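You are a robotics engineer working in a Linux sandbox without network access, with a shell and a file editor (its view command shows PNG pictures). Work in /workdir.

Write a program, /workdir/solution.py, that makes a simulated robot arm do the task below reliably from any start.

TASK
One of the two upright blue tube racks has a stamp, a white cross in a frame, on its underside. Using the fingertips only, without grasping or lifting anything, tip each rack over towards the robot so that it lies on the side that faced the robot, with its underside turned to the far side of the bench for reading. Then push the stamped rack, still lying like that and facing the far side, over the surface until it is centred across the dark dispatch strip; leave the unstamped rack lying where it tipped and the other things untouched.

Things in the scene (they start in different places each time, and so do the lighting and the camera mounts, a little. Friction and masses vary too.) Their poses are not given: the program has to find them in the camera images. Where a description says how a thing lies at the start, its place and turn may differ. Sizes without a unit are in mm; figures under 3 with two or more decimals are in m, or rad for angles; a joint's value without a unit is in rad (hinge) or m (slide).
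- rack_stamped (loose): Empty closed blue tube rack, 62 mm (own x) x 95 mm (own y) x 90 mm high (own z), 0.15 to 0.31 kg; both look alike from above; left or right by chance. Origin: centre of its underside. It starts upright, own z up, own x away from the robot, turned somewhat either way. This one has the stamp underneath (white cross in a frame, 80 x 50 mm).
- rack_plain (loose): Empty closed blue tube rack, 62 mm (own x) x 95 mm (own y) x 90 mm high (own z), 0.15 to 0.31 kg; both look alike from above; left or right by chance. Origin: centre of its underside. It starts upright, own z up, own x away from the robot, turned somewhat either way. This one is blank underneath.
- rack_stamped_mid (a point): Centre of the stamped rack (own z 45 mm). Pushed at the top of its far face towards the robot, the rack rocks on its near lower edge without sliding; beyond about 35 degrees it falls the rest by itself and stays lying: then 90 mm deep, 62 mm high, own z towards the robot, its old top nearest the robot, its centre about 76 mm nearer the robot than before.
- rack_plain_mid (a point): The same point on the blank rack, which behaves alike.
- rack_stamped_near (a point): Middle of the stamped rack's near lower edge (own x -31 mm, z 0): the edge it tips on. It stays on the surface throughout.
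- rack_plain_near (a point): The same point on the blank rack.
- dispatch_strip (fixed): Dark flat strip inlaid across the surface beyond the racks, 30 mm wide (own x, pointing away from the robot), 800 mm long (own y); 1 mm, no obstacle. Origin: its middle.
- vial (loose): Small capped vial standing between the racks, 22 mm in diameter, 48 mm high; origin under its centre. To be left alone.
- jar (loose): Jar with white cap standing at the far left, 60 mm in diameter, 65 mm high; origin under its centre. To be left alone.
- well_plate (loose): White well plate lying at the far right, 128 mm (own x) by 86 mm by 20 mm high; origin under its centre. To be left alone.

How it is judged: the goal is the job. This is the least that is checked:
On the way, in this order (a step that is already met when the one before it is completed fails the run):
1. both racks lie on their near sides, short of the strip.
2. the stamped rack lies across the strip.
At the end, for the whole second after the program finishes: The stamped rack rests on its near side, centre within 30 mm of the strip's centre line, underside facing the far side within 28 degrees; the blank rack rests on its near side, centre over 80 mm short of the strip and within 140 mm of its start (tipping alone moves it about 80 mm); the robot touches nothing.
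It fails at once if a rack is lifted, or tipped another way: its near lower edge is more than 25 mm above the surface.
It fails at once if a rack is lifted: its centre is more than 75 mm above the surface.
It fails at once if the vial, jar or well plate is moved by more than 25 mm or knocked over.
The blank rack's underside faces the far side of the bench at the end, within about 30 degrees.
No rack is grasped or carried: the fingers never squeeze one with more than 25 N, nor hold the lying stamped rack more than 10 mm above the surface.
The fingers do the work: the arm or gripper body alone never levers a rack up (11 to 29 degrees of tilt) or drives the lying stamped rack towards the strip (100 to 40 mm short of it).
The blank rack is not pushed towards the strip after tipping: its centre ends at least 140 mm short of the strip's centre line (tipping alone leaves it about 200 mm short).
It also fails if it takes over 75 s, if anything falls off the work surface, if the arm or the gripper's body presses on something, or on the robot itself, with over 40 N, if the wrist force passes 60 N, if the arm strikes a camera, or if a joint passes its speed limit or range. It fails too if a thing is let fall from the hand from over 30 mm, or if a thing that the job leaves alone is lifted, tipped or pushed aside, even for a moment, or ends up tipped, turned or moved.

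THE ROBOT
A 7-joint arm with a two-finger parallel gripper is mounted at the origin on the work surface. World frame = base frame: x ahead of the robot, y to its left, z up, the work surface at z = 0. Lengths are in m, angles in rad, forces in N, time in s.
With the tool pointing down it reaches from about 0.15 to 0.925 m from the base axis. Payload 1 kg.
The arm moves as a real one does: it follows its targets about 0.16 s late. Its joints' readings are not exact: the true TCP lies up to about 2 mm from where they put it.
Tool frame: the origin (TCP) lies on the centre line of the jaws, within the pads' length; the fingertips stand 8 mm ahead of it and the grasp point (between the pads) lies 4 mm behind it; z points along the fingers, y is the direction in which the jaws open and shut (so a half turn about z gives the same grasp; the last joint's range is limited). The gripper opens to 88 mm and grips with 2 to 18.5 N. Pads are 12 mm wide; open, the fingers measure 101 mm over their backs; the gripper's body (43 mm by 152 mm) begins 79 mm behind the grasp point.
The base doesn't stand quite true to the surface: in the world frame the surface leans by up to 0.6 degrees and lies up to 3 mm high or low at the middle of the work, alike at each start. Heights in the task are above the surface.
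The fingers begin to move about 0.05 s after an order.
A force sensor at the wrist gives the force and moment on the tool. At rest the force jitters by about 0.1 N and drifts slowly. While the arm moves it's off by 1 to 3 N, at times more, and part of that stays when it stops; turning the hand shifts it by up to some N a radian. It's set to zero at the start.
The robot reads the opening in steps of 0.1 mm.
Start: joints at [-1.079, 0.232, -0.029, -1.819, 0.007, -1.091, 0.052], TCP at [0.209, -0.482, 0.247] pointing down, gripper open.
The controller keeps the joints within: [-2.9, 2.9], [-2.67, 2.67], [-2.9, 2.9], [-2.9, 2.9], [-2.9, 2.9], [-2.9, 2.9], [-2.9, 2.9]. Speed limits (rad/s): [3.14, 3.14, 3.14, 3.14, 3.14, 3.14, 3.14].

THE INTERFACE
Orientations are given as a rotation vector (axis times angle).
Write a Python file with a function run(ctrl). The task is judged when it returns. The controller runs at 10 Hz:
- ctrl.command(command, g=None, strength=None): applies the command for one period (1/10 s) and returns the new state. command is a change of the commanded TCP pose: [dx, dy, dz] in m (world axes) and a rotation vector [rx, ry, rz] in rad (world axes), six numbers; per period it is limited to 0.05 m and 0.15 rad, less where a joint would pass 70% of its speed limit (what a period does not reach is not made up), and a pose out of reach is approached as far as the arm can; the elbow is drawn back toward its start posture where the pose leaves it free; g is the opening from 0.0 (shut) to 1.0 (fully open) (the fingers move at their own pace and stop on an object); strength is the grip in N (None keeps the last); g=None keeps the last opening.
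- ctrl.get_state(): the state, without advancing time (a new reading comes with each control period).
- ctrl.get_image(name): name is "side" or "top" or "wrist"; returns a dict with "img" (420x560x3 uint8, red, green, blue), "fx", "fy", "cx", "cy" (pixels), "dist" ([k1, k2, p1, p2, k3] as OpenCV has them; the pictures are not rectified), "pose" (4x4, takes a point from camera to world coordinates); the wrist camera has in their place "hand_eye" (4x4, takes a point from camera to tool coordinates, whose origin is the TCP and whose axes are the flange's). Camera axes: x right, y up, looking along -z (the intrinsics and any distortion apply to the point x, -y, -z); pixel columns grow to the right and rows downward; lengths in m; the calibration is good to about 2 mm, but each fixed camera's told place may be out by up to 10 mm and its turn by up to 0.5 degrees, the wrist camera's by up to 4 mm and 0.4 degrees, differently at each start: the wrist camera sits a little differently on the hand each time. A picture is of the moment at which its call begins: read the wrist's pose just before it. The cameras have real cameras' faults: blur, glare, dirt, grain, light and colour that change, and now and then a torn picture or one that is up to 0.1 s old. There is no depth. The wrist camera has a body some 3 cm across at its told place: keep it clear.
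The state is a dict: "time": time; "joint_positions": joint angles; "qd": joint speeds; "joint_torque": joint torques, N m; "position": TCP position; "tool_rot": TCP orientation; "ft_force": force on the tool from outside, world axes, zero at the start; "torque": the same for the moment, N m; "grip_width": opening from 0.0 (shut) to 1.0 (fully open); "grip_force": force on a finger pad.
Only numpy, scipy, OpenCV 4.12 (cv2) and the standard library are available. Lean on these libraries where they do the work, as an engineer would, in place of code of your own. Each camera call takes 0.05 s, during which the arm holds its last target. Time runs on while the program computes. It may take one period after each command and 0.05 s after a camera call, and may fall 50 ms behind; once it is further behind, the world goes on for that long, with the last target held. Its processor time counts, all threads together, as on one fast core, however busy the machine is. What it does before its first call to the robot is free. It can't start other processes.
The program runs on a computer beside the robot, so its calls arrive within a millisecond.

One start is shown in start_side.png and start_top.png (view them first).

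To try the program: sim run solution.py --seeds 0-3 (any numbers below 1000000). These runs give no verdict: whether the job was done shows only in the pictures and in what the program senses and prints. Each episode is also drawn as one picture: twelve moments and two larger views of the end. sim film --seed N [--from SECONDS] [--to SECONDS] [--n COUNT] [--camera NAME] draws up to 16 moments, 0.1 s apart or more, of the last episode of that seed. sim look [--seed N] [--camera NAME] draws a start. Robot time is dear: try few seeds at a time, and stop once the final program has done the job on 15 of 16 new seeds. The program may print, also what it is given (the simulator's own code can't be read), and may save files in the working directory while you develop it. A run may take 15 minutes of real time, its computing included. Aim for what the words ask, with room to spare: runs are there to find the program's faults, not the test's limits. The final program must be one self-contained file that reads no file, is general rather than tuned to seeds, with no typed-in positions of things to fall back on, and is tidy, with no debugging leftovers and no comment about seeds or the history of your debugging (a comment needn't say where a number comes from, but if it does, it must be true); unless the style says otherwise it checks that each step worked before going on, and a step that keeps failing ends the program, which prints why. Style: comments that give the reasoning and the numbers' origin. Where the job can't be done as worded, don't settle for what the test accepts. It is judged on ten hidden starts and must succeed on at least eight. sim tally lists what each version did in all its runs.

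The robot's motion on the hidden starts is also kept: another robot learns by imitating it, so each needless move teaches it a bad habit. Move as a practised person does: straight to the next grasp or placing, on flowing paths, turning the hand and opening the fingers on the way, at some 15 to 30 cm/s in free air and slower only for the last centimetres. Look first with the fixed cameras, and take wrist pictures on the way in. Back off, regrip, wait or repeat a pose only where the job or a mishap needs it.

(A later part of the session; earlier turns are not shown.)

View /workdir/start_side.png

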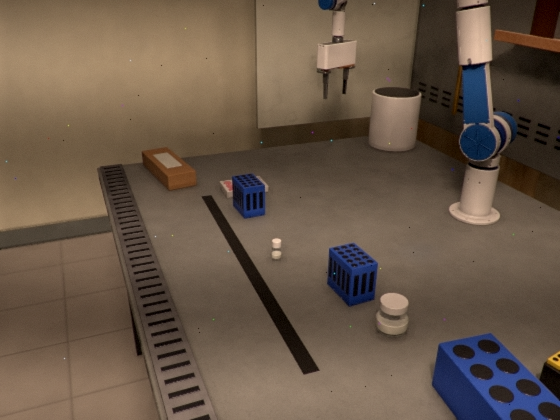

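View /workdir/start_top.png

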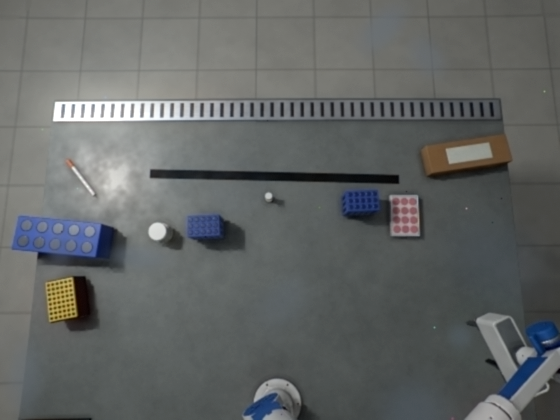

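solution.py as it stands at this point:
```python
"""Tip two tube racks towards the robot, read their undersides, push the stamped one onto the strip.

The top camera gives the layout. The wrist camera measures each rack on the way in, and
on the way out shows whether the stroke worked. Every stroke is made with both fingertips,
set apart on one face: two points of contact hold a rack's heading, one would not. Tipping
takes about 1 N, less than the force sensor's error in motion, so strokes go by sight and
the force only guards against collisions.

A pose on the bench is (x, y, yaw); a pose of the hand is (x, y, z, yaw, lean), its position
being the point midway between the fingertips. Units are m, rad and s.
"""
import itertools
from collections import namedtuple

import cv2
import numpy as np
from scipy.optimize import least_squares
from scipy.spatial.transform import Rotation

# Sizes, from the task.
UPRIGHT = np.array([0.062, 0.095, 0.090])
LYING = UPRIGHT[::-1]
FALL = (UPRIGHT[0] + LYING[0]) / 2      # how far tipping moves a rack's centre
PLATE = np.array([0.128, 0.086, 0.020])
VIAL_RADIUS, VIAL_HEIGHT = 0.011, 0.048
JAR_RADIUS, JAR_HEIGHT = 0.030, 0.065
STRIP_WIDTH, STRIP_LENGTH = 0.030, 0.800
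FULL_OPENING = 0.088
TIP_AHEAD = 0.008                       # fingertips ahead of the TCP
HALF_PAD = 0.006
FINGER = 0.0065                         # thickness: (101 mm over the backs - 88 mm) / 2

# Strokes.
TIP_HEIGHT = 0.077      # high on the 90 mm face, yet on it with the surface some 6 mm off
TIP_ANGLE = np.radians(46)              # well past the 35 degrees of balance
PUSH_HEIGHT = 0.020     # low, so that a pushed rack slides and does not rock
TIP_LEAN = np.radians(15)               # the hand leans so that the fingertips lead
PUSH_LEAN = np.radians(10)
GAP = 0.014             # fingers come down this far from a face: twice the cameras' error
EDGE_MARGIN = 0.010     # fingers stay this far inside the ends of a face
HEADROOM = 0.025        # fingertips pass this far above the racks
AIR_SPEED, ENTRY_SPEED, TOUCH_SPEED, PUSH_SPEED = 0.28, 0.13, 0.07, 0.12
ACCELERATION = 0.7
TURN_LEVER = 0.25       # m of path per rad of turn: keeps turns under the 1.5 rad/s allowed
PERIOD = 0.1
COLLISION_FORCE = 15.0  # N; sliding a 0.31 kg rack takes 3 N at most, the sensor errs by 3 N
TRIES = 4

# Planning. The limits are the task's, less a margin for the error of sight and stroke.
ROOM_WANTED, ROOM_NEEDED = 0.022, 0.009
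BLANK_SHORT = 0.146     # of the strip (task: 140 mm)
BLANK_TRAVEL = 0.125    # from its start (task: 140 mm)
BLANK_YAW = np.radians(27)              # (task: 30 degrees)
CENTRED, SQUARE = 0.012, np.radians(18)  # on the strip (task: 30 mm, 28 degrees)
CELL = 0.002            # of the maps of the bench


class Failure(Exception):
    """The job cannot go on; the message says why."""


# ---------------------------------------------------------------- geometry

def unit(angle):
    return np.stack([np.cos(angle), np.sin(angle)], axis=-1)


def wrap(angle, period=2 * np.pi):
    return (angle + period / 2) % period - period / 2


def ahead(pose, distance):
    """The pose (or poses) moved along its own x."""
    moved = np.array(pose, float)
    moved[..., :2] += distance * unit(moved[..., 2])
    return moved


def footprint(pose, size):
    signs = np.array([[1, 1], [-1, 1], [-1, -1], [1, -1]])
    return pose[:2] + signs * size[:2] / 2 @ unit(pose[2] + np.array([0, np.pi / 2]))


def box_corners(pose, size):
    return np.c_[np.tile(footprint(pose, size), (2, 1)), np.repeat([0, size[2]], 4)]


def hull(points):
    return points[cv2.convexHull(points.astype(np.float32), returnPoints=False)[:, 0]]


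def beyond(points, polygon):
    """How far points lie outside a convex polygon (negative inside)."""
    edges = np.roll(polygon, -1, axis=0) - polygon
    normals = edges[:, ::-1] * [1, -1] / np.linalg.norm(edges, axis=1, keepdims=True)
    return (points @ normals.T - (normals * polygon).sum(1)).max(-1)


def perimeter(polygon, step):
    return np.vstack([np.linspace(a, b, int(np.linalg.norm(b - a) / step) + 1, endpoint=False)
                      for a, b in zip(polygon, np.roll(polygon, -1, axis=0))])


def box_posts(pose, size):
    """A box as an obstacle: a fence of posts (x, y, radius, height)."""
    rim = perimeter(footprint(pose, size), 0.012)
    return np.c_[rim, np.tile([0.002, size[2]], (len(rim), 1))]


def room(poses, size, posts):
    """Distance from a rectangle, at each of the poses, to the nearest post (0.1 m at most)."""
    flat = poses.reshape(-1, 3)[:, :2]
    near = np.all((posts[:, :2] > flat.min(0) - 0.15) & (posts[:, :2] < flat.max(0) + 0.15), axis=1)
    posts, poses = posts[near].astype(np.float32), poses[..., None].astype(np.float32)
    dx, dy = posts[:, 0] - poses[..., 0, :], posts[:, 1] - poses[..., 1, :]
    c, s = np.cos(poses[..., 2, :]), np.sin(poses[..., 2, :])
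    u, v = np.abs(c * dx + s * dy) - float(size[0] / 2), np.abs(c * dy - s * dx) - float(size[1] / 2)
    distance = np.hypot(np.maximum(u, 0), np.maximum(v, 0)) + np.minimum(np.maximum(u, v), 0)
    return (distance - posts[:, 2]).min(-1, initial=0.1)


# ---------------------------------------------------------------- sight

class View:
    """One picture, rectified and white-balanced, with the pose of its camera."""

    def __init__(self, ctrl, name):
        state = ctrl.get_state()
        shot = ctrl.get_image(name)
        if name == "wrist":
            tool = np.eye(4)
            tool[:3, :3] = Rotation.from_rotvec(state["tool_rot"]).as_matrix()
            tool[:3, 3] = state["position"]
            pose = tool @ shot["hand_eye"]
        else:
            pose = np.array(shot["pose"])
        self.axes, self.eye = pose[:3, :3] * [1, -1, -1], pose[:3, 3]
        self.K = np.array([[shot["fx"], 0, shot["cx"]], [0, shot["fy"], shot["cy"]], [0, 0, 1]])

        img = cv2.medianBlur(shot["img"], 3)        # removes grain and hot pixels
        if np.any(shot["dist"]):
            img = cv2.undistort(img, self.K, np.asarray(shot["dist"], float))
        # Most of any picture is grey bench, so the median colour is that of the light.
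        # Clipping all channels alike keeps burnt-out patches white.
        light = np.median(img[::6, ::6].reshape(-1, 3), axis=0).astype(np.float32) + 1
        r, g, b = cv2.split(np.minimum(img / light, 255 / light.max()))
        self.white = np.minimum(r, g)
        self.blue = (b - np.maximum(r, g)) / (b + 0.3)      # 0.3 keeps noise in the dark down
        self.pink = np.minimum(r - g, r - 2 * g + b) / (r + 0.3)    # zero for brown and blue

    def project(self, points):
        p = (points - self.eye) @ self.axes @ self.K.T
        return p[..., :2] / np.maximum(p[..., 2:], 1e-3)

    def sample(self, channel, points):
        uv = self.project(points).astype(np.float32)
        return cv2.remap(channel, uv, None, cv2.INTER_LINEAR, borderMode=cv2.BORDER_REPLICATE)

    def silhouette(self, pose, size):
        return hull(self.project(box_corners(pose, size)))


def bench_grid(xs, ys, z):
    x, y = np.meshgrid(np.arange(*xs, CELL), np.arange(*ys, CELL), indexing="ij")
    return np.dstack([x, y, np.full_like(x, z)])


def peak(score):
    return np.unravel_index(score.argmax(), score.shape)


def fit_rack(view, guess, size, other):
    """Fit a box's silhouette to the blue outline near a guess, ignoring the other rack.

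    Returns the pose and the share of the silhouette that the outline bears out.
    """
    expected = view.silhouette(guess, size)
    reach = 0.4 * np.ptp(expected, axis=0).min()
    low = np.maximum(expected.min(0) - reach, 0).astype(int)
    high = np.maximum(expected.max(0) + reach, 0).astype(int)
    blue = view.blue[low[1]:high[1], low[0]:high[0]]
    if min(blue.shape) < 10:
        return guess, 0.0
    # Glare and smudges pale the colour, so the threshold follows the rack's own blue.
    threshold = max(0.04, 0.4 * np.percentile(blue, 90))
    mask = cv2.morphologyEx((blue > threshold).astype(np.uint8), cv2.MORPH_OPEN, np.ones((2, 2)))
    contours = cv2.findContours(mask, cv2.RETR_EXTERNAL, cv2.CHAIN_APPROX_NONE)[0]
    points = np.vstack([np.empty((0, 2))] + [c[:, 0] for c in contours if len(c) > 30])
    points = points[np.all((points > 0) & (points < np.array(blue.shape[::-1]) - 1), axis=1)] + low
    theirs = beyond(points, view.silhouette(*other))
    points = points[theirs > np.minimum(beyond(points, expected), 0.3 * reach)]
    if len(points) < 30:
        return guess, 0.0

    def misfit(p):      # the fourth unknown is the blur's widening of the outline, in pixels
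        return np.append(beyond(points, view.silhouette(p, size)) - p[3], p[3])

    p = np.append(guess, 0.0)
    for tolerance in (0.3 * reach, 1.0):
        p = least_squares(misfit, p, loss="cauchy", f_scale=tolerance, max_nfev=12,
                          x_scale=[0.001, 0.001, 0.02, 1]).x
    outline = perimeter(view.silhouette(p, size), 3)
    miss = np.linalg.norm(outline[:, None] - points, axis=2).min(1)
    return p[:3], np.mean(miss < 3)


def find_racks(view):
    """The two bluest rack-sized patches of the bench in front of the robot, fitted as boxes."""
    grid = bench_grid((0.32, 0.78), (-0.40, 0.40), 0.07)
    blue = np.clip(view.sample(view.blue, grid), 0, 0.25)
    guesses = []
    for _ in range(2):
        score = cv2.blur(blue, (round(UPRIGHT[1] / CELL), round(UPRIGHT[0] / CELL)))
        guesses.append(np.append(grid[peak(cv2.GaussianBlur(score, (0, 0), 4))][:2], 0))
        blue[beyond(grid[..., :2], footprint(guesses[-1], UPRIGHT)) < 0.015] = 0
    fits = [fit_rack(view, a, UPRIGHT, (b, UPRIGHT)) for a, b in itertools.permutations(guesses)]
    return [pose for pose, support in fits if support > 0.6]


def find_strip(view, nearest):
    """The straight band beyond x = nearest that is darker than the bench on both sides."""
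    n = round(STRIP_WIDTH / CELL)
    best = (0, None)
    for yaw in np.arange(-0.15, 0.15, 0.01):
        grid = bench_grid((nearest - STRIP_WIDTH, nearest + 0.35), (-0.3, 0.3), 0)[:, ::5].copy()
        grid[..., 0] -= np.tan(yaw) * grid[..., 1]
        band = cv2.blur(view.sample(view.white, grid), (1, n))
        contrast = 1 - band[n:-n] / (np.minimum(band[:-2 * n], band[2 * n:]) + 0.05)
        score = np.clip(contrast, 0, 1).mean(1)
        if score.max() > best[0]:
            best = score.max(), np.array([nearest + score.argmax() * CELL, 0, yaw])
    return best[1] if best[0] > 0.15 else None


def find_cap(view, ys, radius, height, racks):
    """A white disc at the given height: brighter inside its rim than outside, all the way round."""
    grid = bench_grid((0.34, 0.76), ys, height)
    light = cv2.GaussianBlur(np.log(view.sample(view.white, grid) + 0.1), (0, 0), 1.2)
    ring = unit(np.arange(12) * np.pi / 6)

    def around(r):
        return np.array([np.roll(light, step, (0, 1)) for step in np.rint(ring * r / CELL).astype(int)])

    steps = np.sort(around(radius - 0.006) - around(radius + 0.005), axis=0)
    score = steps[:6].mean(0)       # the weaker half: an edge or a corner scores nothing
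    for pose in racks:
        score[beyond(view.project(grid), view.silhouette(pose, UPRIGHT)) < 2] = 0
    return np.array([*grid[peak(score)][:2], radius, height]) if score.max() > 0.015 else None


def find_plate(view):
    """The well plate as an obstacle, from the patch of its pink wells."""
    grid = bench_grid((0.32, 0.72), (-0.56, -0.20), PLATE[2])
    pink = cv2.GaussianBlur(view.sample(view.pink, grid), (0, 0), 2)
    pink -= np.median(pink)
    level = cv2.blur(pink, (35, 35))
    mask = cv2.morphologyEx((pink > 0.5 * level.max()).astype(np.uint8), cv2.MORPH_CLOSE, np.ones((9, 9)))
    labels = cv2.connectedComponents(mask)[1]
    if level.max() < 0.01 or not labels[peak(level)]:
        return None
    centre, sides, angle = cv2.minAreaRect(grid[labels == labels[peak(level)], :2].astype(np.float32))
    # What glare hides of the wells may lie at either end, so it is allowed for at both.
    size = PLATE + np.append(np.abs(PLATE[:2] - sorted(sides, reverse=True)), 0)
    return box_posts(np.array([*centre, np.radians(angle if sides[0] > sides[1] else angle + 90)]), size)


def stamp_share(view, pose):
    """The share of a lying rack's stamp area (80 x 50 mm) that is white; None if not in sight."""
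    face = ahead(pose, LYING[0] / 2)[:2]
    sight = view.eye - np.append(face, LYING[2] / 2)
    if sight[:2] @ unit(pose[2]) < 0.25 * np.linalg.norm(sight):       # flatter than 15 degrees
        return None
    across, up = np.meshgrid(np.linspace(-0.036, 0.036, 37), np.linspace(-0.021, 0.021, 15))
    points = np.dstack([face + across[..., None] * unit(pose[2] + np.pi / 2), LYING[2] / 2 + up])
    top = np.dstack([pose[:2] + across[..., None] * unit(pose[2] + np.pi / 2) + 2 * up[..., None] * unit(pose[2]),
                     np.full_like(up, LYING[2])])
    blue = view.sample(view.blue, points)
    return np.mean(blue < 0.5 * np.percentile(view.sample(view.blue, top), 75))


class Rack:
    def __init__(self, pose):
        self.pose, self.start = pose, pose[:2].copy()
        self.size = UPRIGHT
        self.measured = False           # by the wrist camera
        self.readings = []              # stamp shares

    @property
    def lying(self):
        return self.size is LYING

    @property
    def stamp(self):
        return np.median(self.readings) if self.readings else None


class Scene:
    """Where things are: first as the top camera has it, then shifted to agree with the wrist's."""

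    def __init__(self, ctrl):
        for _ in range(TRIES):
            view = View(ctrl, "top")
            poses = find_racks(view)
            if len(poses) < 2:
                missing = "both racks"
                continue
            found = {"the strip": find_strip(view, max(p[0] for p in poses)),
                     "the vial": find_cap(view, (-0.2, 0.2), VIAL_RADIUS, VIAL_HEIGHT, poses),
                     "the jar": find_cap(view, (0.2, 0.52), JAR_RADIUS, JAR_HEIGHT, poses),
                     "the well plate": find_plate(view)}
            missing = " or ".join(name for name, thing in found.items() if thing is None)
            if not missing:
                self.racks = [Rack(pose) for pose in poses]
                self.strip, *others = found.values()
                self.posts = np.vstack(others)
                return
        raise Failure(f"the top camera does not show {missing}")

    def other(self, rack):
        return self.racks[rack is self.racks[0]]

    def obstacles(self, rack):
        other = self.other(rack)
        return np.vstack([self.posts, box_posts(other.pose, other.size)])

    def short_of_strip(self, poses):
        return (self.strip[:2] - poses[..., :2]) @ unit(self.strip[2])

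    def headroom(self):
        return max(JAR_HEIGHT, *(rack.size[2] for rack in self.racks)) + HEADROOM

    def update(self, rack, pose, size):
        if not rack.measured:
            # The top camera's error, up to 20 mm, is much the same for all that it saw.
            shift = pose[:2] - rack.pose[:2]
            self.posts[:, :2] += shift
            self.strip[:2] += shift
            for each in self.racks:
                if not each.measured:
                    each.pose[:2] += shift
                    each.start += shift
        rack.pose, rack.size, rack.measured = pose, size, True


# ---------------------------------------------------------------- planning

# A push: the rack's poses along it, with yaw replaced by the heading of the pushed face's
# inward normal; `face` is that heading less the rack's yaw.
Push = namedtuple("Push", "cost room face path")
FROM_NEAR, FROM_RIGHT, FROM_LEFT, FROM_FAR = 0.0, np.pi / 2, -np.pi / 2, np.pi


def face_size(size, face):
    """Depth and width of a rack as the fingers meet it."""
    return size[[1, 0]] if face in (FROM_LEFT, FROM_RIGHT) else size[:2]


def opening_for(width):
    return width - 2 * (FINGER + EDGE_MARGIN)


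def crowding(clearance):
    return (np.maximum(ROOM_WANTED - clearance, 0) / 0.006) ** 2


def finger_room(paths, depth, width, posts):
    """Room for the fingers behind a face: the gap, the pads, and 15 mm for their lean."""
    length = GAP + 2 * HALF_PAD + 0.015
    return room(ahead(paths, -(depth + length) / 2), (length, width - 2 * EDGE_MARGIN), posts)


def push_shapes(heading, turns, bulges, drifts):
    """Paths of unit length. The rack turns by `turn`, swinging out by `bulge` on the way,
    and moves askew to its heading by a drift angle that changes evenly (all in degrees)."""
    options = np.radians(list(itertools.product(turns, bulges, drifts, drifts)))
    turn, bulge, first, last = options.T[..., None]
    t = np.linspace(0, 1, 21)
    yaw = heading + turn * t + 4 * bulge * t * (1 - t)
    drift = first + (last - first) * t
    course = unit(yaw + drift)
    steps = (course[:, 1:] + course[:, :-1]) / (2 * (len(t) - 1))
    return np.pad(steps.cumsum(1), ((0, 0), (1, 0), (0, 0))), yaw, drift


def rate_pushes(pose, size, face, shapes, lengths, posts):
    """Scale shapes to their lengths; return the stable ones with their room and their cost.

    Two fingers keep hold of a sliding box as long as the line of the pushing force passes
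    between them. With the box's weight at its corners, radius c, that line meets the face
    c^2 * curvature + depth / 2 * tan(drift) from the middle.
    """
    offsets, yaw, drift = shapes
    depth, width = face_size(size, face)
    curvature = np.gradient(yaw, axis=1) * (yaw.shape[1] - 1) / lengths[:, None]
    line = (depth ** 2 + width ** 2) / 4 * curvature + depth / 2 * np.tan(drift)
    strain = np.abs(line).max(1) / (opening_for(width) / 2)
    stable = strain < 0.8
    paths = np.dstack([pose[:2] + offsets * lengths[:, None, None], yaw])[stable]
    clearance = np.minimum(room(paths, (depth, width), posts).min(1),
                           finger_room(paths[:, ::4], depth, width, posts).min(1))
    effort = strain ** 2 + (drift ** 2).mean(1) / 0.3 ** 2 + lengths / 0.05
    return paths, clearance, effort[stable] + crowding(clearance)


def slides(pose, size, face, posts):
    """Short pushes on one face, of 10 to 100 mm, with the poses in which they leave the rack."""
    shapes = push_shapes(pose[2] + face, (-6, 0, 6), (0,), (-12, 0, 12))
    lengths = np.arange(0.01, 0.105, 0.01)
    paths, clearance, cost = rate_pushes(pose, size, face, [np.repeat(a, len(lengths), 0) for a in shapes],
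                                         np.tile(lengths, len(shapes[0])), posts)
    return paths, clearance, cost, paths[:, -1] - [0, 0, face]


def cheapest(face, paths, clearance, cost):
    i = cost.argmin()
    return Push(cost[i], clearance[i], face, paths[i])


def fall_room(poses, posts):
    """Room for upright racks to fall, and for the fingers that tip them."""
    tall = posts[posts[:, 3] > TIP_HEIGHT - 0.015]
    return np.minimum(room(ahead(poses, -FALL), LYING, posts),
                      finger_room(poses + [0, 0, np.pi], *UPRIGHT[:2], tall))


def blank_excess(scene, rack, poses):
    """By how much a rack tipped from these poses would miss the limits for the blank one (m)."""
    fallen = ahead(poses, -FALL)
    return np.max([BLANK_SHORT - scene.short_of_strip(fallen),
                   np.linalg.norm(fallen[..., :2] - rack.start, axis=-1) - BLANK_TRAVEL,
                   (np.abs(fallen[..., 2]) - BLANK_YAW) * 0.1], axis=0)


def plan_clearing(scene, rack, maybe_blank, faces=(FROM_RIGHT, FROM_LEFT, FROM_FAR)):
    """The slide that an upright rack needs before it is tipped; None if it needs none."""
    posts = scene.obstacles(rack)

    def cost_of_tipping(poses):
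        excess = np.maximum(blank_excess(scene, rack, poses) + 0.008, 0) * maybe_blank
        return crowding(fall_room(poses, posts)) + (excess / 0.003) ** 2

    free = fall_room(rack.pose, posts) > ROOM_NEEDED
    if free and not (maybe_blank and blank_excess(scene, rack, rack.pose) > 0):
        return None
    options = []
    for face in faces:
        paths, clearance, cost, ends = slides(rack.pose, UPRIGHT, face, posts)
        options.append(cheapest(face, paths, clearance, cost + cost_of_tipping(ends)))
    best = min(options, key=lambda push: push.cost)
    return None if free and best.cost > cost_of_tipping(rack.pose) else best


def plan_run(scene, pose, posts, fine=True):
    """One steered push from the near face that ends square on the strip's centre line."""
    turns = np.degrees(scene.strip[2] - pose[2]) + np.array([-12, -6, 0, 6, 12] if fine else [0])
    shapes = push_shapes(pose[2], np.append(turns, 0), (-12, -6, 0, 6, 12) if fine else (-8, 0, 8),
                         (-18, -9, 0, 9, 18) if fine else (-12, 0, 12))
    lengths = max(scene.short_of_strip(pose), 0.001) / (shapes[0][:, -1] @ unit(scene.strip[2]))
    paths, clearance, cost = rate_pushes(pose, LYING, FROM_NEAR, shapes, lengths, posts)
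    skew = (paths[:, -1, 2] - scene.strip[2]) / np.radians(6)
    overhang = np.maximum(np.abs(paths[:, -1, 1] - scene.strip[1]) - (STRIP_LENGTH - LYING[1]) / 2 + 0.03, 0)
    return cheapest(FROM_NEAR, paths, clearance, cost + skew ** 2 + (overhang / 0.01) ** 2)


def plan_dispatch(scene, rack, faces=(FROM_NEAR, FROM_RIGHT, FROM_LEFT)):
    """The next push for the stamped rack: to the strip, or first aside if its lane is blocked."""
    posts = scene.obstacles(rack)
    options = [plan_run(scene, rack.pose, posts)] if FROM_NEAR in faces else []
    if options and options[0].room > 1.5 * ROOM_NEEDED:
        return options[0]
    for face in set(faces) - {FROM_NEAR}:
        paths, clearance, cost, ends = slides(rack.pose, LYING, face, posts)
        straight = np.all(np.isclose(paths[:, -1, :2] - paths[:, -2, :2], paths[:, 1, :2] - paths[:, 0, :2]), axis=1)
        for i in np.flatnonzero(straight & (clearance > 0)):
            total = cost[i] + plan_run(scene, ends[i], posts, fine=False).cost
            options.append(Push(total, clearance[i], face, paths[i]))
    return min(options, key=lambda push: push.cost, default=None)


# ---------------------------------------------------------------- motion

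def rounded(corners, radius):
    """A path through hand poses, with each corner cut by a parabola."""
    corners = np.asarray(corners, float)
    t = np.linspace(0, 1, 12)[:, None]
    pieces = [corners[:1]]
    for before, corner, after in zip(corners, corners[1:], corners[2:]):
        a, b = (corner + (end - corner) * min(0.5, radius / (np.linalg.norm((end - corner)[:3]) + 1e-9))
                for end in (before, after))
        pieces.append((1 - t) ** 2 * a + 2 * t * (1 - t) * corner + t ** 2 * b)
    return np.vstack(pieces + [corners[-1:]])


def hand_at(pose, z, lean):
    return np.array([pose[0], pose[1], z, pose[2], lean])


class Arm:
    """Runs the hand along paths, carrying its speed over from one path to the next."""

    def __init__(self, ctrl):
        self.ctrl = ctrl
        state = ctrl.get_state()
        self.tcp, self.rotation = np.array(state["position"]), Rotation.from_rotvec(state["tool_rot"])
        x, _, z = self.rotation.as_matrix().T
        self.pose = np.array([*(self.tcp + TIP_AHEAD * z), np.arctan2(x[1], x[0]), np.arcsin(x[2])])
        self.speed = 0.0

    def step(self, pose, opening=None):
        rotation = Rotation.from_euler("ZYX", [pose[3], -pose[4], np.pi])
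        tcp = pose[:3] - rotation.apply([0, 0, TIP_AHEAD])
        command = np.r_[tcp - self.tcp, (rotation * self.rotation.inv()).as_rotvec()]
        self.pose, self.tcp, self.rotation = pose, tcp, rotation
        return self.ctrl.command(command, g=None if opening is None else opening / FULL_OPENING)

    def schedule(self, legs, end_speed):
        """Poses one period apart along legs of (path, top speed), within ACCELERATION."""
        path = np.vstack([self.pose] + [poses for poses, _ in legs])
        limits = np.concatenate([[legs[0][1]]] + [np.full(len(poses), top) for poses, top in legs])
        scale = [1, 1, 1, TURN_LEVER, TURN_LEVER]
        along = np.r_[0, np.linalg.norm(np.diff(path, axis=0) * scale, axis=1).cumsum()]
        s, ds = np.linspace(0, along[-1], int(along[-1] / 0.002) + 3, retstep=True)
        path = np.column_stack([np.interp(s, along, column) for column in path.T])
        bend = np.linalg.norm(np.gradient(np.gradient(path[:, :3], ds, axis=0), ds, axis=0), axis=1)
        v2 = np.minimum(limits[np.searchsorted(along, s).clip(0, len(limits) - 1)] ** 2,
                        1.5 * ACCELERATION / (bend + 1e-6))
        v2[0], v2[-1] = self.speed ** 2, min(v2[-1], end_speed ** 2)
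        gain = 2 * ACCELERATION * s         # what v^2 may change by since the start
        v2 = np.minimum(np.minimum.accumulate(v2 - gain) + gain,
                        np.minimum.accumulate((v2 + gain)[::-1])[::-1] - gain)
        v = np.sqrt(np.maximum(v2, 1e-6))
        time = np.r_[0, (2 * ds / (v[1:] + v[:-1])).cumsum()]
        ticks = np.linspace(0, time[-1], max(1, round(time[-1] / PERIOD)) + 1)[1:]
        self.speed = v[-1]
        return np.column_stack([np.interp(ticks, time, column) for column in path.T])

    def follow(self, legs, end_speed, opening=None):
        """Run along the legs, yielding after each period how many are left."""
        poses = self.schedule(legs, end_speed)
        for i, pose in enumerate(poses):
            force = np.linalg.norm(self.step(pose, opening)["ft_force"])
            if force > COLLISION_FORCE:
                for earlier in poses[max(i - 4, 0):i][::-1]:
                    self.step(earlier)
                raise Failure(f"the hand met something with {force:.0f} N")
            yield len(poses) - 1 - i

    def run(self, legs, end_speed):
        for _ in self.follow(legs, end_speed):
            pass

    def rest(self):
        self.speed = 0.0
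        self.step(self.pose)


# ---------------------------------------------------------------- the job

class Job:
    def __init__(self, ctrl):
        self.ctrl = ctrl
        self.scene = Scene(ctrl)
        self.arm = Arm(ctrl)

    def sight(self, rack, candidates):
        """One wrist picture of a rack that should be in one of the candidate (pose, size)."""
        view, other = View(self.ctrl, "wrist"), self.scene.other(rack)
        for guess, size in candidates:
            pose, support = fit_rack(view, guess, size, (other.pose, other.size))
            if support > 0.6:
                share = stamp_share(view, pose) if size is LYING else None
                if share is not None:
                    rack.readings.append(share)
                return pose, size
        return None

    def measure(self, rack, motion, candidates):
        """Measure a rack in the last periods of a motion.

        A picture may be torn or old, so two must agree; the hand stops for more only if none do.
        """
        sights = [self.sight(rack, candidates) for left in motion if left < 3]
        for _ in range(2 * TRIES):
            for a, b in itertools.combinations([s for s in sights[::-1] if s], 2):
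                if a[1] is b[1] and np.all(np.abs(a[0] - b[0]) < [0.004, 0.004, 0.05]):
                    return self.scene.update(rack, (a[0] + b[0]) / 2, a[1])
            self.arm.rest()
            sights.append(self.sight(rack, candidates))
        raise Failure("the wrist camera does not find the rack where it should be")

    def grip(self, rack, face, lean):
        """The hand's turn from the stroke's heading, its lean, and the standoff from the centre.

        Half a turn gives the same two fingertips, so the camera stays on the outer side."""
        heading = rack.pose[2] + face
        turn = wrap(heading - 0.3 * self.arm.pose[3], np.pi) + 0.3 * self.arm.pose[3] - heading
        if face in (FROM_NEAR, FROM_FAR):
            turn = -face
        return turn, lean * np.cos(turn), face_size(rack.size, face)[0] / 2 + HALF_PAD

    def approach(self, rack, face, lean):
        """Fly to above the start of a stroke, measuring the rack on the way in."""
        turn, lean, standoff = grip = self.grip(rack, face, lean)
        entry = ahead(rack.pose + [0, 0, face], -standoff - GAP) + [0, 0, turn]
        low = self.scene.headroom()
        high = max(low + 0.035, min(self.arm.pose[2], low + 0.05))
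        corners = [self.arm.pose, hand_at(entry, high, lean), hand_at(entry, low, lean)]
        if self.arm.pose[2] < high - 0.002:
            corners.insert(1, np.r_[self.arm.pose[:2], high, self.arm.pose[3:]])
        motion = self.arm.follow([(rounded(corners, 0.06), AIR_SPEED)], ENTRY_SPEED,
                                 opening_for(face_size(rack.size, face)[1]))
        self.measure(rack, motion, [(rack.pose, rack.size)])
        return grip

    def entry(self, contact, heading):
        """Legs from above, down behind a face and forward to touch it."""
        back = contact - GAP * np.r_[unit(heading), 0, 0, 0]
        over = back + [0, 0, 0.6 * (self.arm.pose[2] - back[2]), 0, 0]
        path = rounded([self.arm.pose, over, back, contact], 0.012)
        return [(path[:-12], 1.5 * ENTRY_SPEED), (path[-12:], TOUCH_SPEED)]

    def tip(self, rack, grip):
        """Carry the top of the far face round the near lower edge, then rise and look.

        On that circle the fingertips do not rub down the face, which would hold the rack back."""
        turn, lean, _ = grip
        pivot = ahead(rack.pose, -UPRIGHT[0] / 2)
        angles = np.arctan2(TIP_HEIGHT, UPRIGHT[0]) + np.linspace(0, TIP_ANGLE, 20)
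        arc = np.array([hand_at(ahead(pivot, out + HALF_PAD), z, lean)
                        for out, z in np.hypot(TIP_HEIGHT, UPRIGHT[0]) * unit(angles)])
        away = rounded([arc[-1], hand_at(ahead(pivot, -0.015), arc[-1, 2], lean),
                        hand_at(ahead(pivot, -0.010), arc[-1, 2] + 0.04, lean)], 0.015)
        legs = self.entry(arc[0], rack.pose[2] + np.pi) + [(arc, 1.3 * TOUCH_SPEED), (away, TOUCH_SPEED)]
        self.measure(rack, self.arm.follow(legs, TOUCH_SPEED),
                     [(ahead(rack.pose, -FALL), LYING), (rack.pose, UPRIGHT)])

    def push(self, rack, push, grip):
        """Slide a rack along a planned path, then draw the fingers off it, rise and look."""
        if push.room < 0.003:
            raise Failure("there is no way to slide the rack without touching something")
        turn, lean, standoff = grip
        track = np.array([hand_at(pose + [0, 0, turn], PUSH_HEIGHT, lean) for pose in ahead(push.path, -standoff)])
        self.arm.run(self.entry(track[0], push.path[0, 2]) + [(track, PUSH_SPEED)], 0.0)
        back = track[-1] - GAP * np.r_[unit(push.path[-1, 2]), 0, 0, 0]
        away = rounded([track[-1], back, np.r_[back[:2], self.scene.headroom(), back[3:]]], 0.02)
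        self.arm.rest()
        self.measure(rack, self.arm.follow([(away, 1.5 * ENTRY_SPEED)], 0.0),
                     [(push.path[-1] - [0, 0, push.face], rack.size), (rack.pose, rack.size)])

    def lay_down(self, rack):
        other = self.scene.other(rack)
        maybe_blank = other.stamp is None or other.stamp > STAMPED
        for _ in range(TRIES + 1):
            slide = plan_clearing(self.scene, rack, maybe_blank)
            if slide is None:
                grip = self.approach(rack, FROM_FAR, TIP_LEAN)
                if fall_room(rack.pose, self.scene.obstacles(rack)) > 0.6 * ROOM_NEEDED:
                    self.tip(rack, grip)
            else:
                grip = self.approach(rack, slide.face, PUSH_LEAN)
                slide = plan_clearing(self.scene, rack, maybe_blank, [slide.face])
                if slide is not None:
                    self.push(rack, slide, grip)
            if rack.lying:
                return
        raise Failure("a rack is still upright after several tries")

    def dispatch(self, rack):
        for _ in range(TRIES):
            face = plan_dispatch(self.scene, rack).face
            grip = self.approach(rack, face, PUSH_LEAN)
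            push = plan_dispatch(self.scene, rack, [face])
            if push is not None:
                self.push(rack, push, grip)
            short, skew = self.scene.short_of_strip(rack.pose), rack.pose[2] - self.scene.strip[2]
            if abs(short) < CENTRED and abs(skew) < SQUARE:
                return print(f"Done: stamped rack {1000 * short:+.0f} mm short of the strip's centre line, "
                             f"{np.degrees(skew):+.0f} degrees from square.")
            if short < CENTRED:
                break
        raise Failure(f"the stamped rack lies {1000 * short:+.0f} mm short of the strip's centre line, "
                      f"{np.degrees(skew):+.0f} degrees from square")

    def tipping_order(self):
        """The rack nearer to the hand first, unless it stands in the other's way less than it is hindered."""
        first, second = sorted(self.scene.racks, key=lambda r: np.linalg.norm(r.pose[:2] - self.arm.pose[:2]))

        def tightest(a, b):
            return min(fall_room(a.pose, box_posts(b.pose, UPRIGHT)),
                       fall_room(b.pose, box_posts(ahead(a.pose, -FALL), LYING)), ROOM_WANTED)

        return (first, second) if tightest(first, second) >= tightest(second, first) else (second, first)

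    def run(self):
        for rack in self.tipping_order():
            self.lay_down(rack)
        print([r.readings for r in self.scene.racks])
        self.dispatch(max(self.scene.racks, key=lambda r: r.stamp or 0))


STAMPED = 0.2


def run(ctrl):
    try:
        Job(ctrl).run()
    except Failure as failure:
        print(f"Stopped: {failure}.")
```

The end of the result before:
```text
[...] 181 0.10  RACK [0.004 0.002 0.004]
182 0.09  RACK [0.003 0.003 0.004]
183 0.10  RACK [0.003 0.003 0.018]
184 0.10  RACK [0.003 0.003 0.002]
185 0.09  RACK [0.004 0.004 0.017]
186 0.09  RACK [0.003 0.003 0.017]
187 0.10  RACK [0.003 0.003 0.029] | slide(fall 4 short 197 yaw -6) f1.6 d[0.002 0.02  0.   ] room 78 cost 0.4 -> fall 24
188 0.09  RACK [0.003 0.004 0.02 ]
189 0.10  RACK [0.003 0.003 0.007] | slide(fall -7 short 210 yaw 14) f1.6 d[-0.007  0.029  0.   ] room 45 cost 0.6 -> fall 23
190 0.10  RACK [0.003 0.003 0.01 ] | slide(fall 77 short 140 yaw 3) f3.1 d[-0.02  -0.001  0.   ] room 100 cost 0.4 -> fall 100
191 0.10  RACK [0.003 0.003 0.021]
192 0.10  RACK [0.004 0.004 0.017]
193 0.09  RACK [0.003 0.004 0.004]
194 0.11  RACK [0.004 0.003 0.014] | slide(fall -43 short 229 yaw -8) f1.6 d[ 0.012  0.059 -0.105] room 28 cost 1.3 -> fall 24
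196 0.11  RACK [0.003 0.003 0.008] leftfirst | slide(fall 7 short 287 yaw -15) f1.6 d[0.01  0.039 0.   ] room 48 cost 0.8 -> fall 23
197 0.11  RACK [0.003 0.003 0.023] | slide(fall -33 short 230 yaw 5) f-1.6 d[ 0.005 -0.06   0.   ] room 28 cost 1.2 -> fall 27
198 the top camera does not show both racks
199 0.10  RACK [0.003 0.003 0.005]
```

```bash
cd /workdir; sed -i 's/cv2.MORPH_OPEN, np.ones((2, 2)))/cv2.MORPH_OPEN, np.ones((3, 3)))/' solution.py; sim run dev.py --seeds 1-2
```

```text
seed 1: ran (16.9 s)
  peaks (forces smoothed over 0.04 s; joint_speed as a share of its limit): {'wrist_N': 3.18, 'joint_speed': 0.32}
  printed:
    0.1-3.0 approach [ 0.5519 -0.1301  0.2749] -> [ 0.5554 -0.1389  0.2475]  
    3.0-5.2 tip [ 0.5554 -0.1389  0.2475] -> [ 0.4733 -0.1607  0.1774] lying [0.61 0.41 0.39]
    5.2-7.3 approach [0.4785 0.2432 0.2378] -> [0.4786 0.2401 0.1925]  
    7.3-9.6 tip [0.4786 0.2401 0.1925] -> [0.4011 0.2248 0.1943] lying [0.05 0.18 0.1 ]
    [[np.float64(0.04684684684684685), np.float64(0.1837837837837838), np.float64(0.1045045045045045)], [np.float64(0.6072072072072072), np.float64(0.4072072072072072), np.float64(0.3927927927927928)]]
    9.6-11.6 approach [ 0.4733 -0.1607  0.1774] -> [ 0.4796 -0.1592  0.2561] lying 
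      push face 0.00 room 100 cost 4.1 to [ 0.6825 -0.1372 -0.04  ]
    11.6-15.2 push [ 0.4796 -0.1592  0.2561] -> [ 0.6806 -0.1366 -0.0344] lying 
    Done: stamped rack +2 mm short of the strip's centre line, +0 degrees from square.
    record 0
seed 2: ran (16.35 s)
  peaks (forces smoothed over 0.04 s; joint_speed as a share of its limit): {'wrist_N': 5.35, 'joint_speed': 0.34}
  printed:
    0.1-2.8 approach [ 0.483  -0.2426 -0.3724] -> [ 0.472  -0.2475 -0.0097]  
    2.8-5.4 tip [ 0.472  -0.2475 -0.0097] -> [ 0.4046 -0.2146  1.1846] lying []
    5.4-7.5 approach [ 0.5143  0.1324 -0.2288] -> [ 0.5114  0.1341 -0.2242]  
    7.5-9.7 tip [ 0.5114  0.1341 -0.2242] -> [ 0.4362  0.1518 -0.2256] lying [0.75 0.72 0.74]
    [[], [np.float64(0.7531531531531531), np.float64(0.7189189189189189), np.float64(0.7405405405405405)]]
    9.7-10.8 approach [ 0.4362  0.1518 -0.2256] -> [ 0.437   0.15   -0.2282] lying 
      push face 0.00 room 100 cost 4.9 to [0.6802 0.127  0.04  ]
    10.8-14.6 push [ 0.437   0.15   -0.2282] -> [0.6768 0.1273 0.0371] lying 
    Done: stamped rack +3 mm short of the strip's centre line, -0 degrees from square.
    record 1
seed 1 drawn, picture: /workdir/pics/film_14_1.png
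seed 2 drawn, picture: /workdir/pics/film_14_2.png
2 run
```

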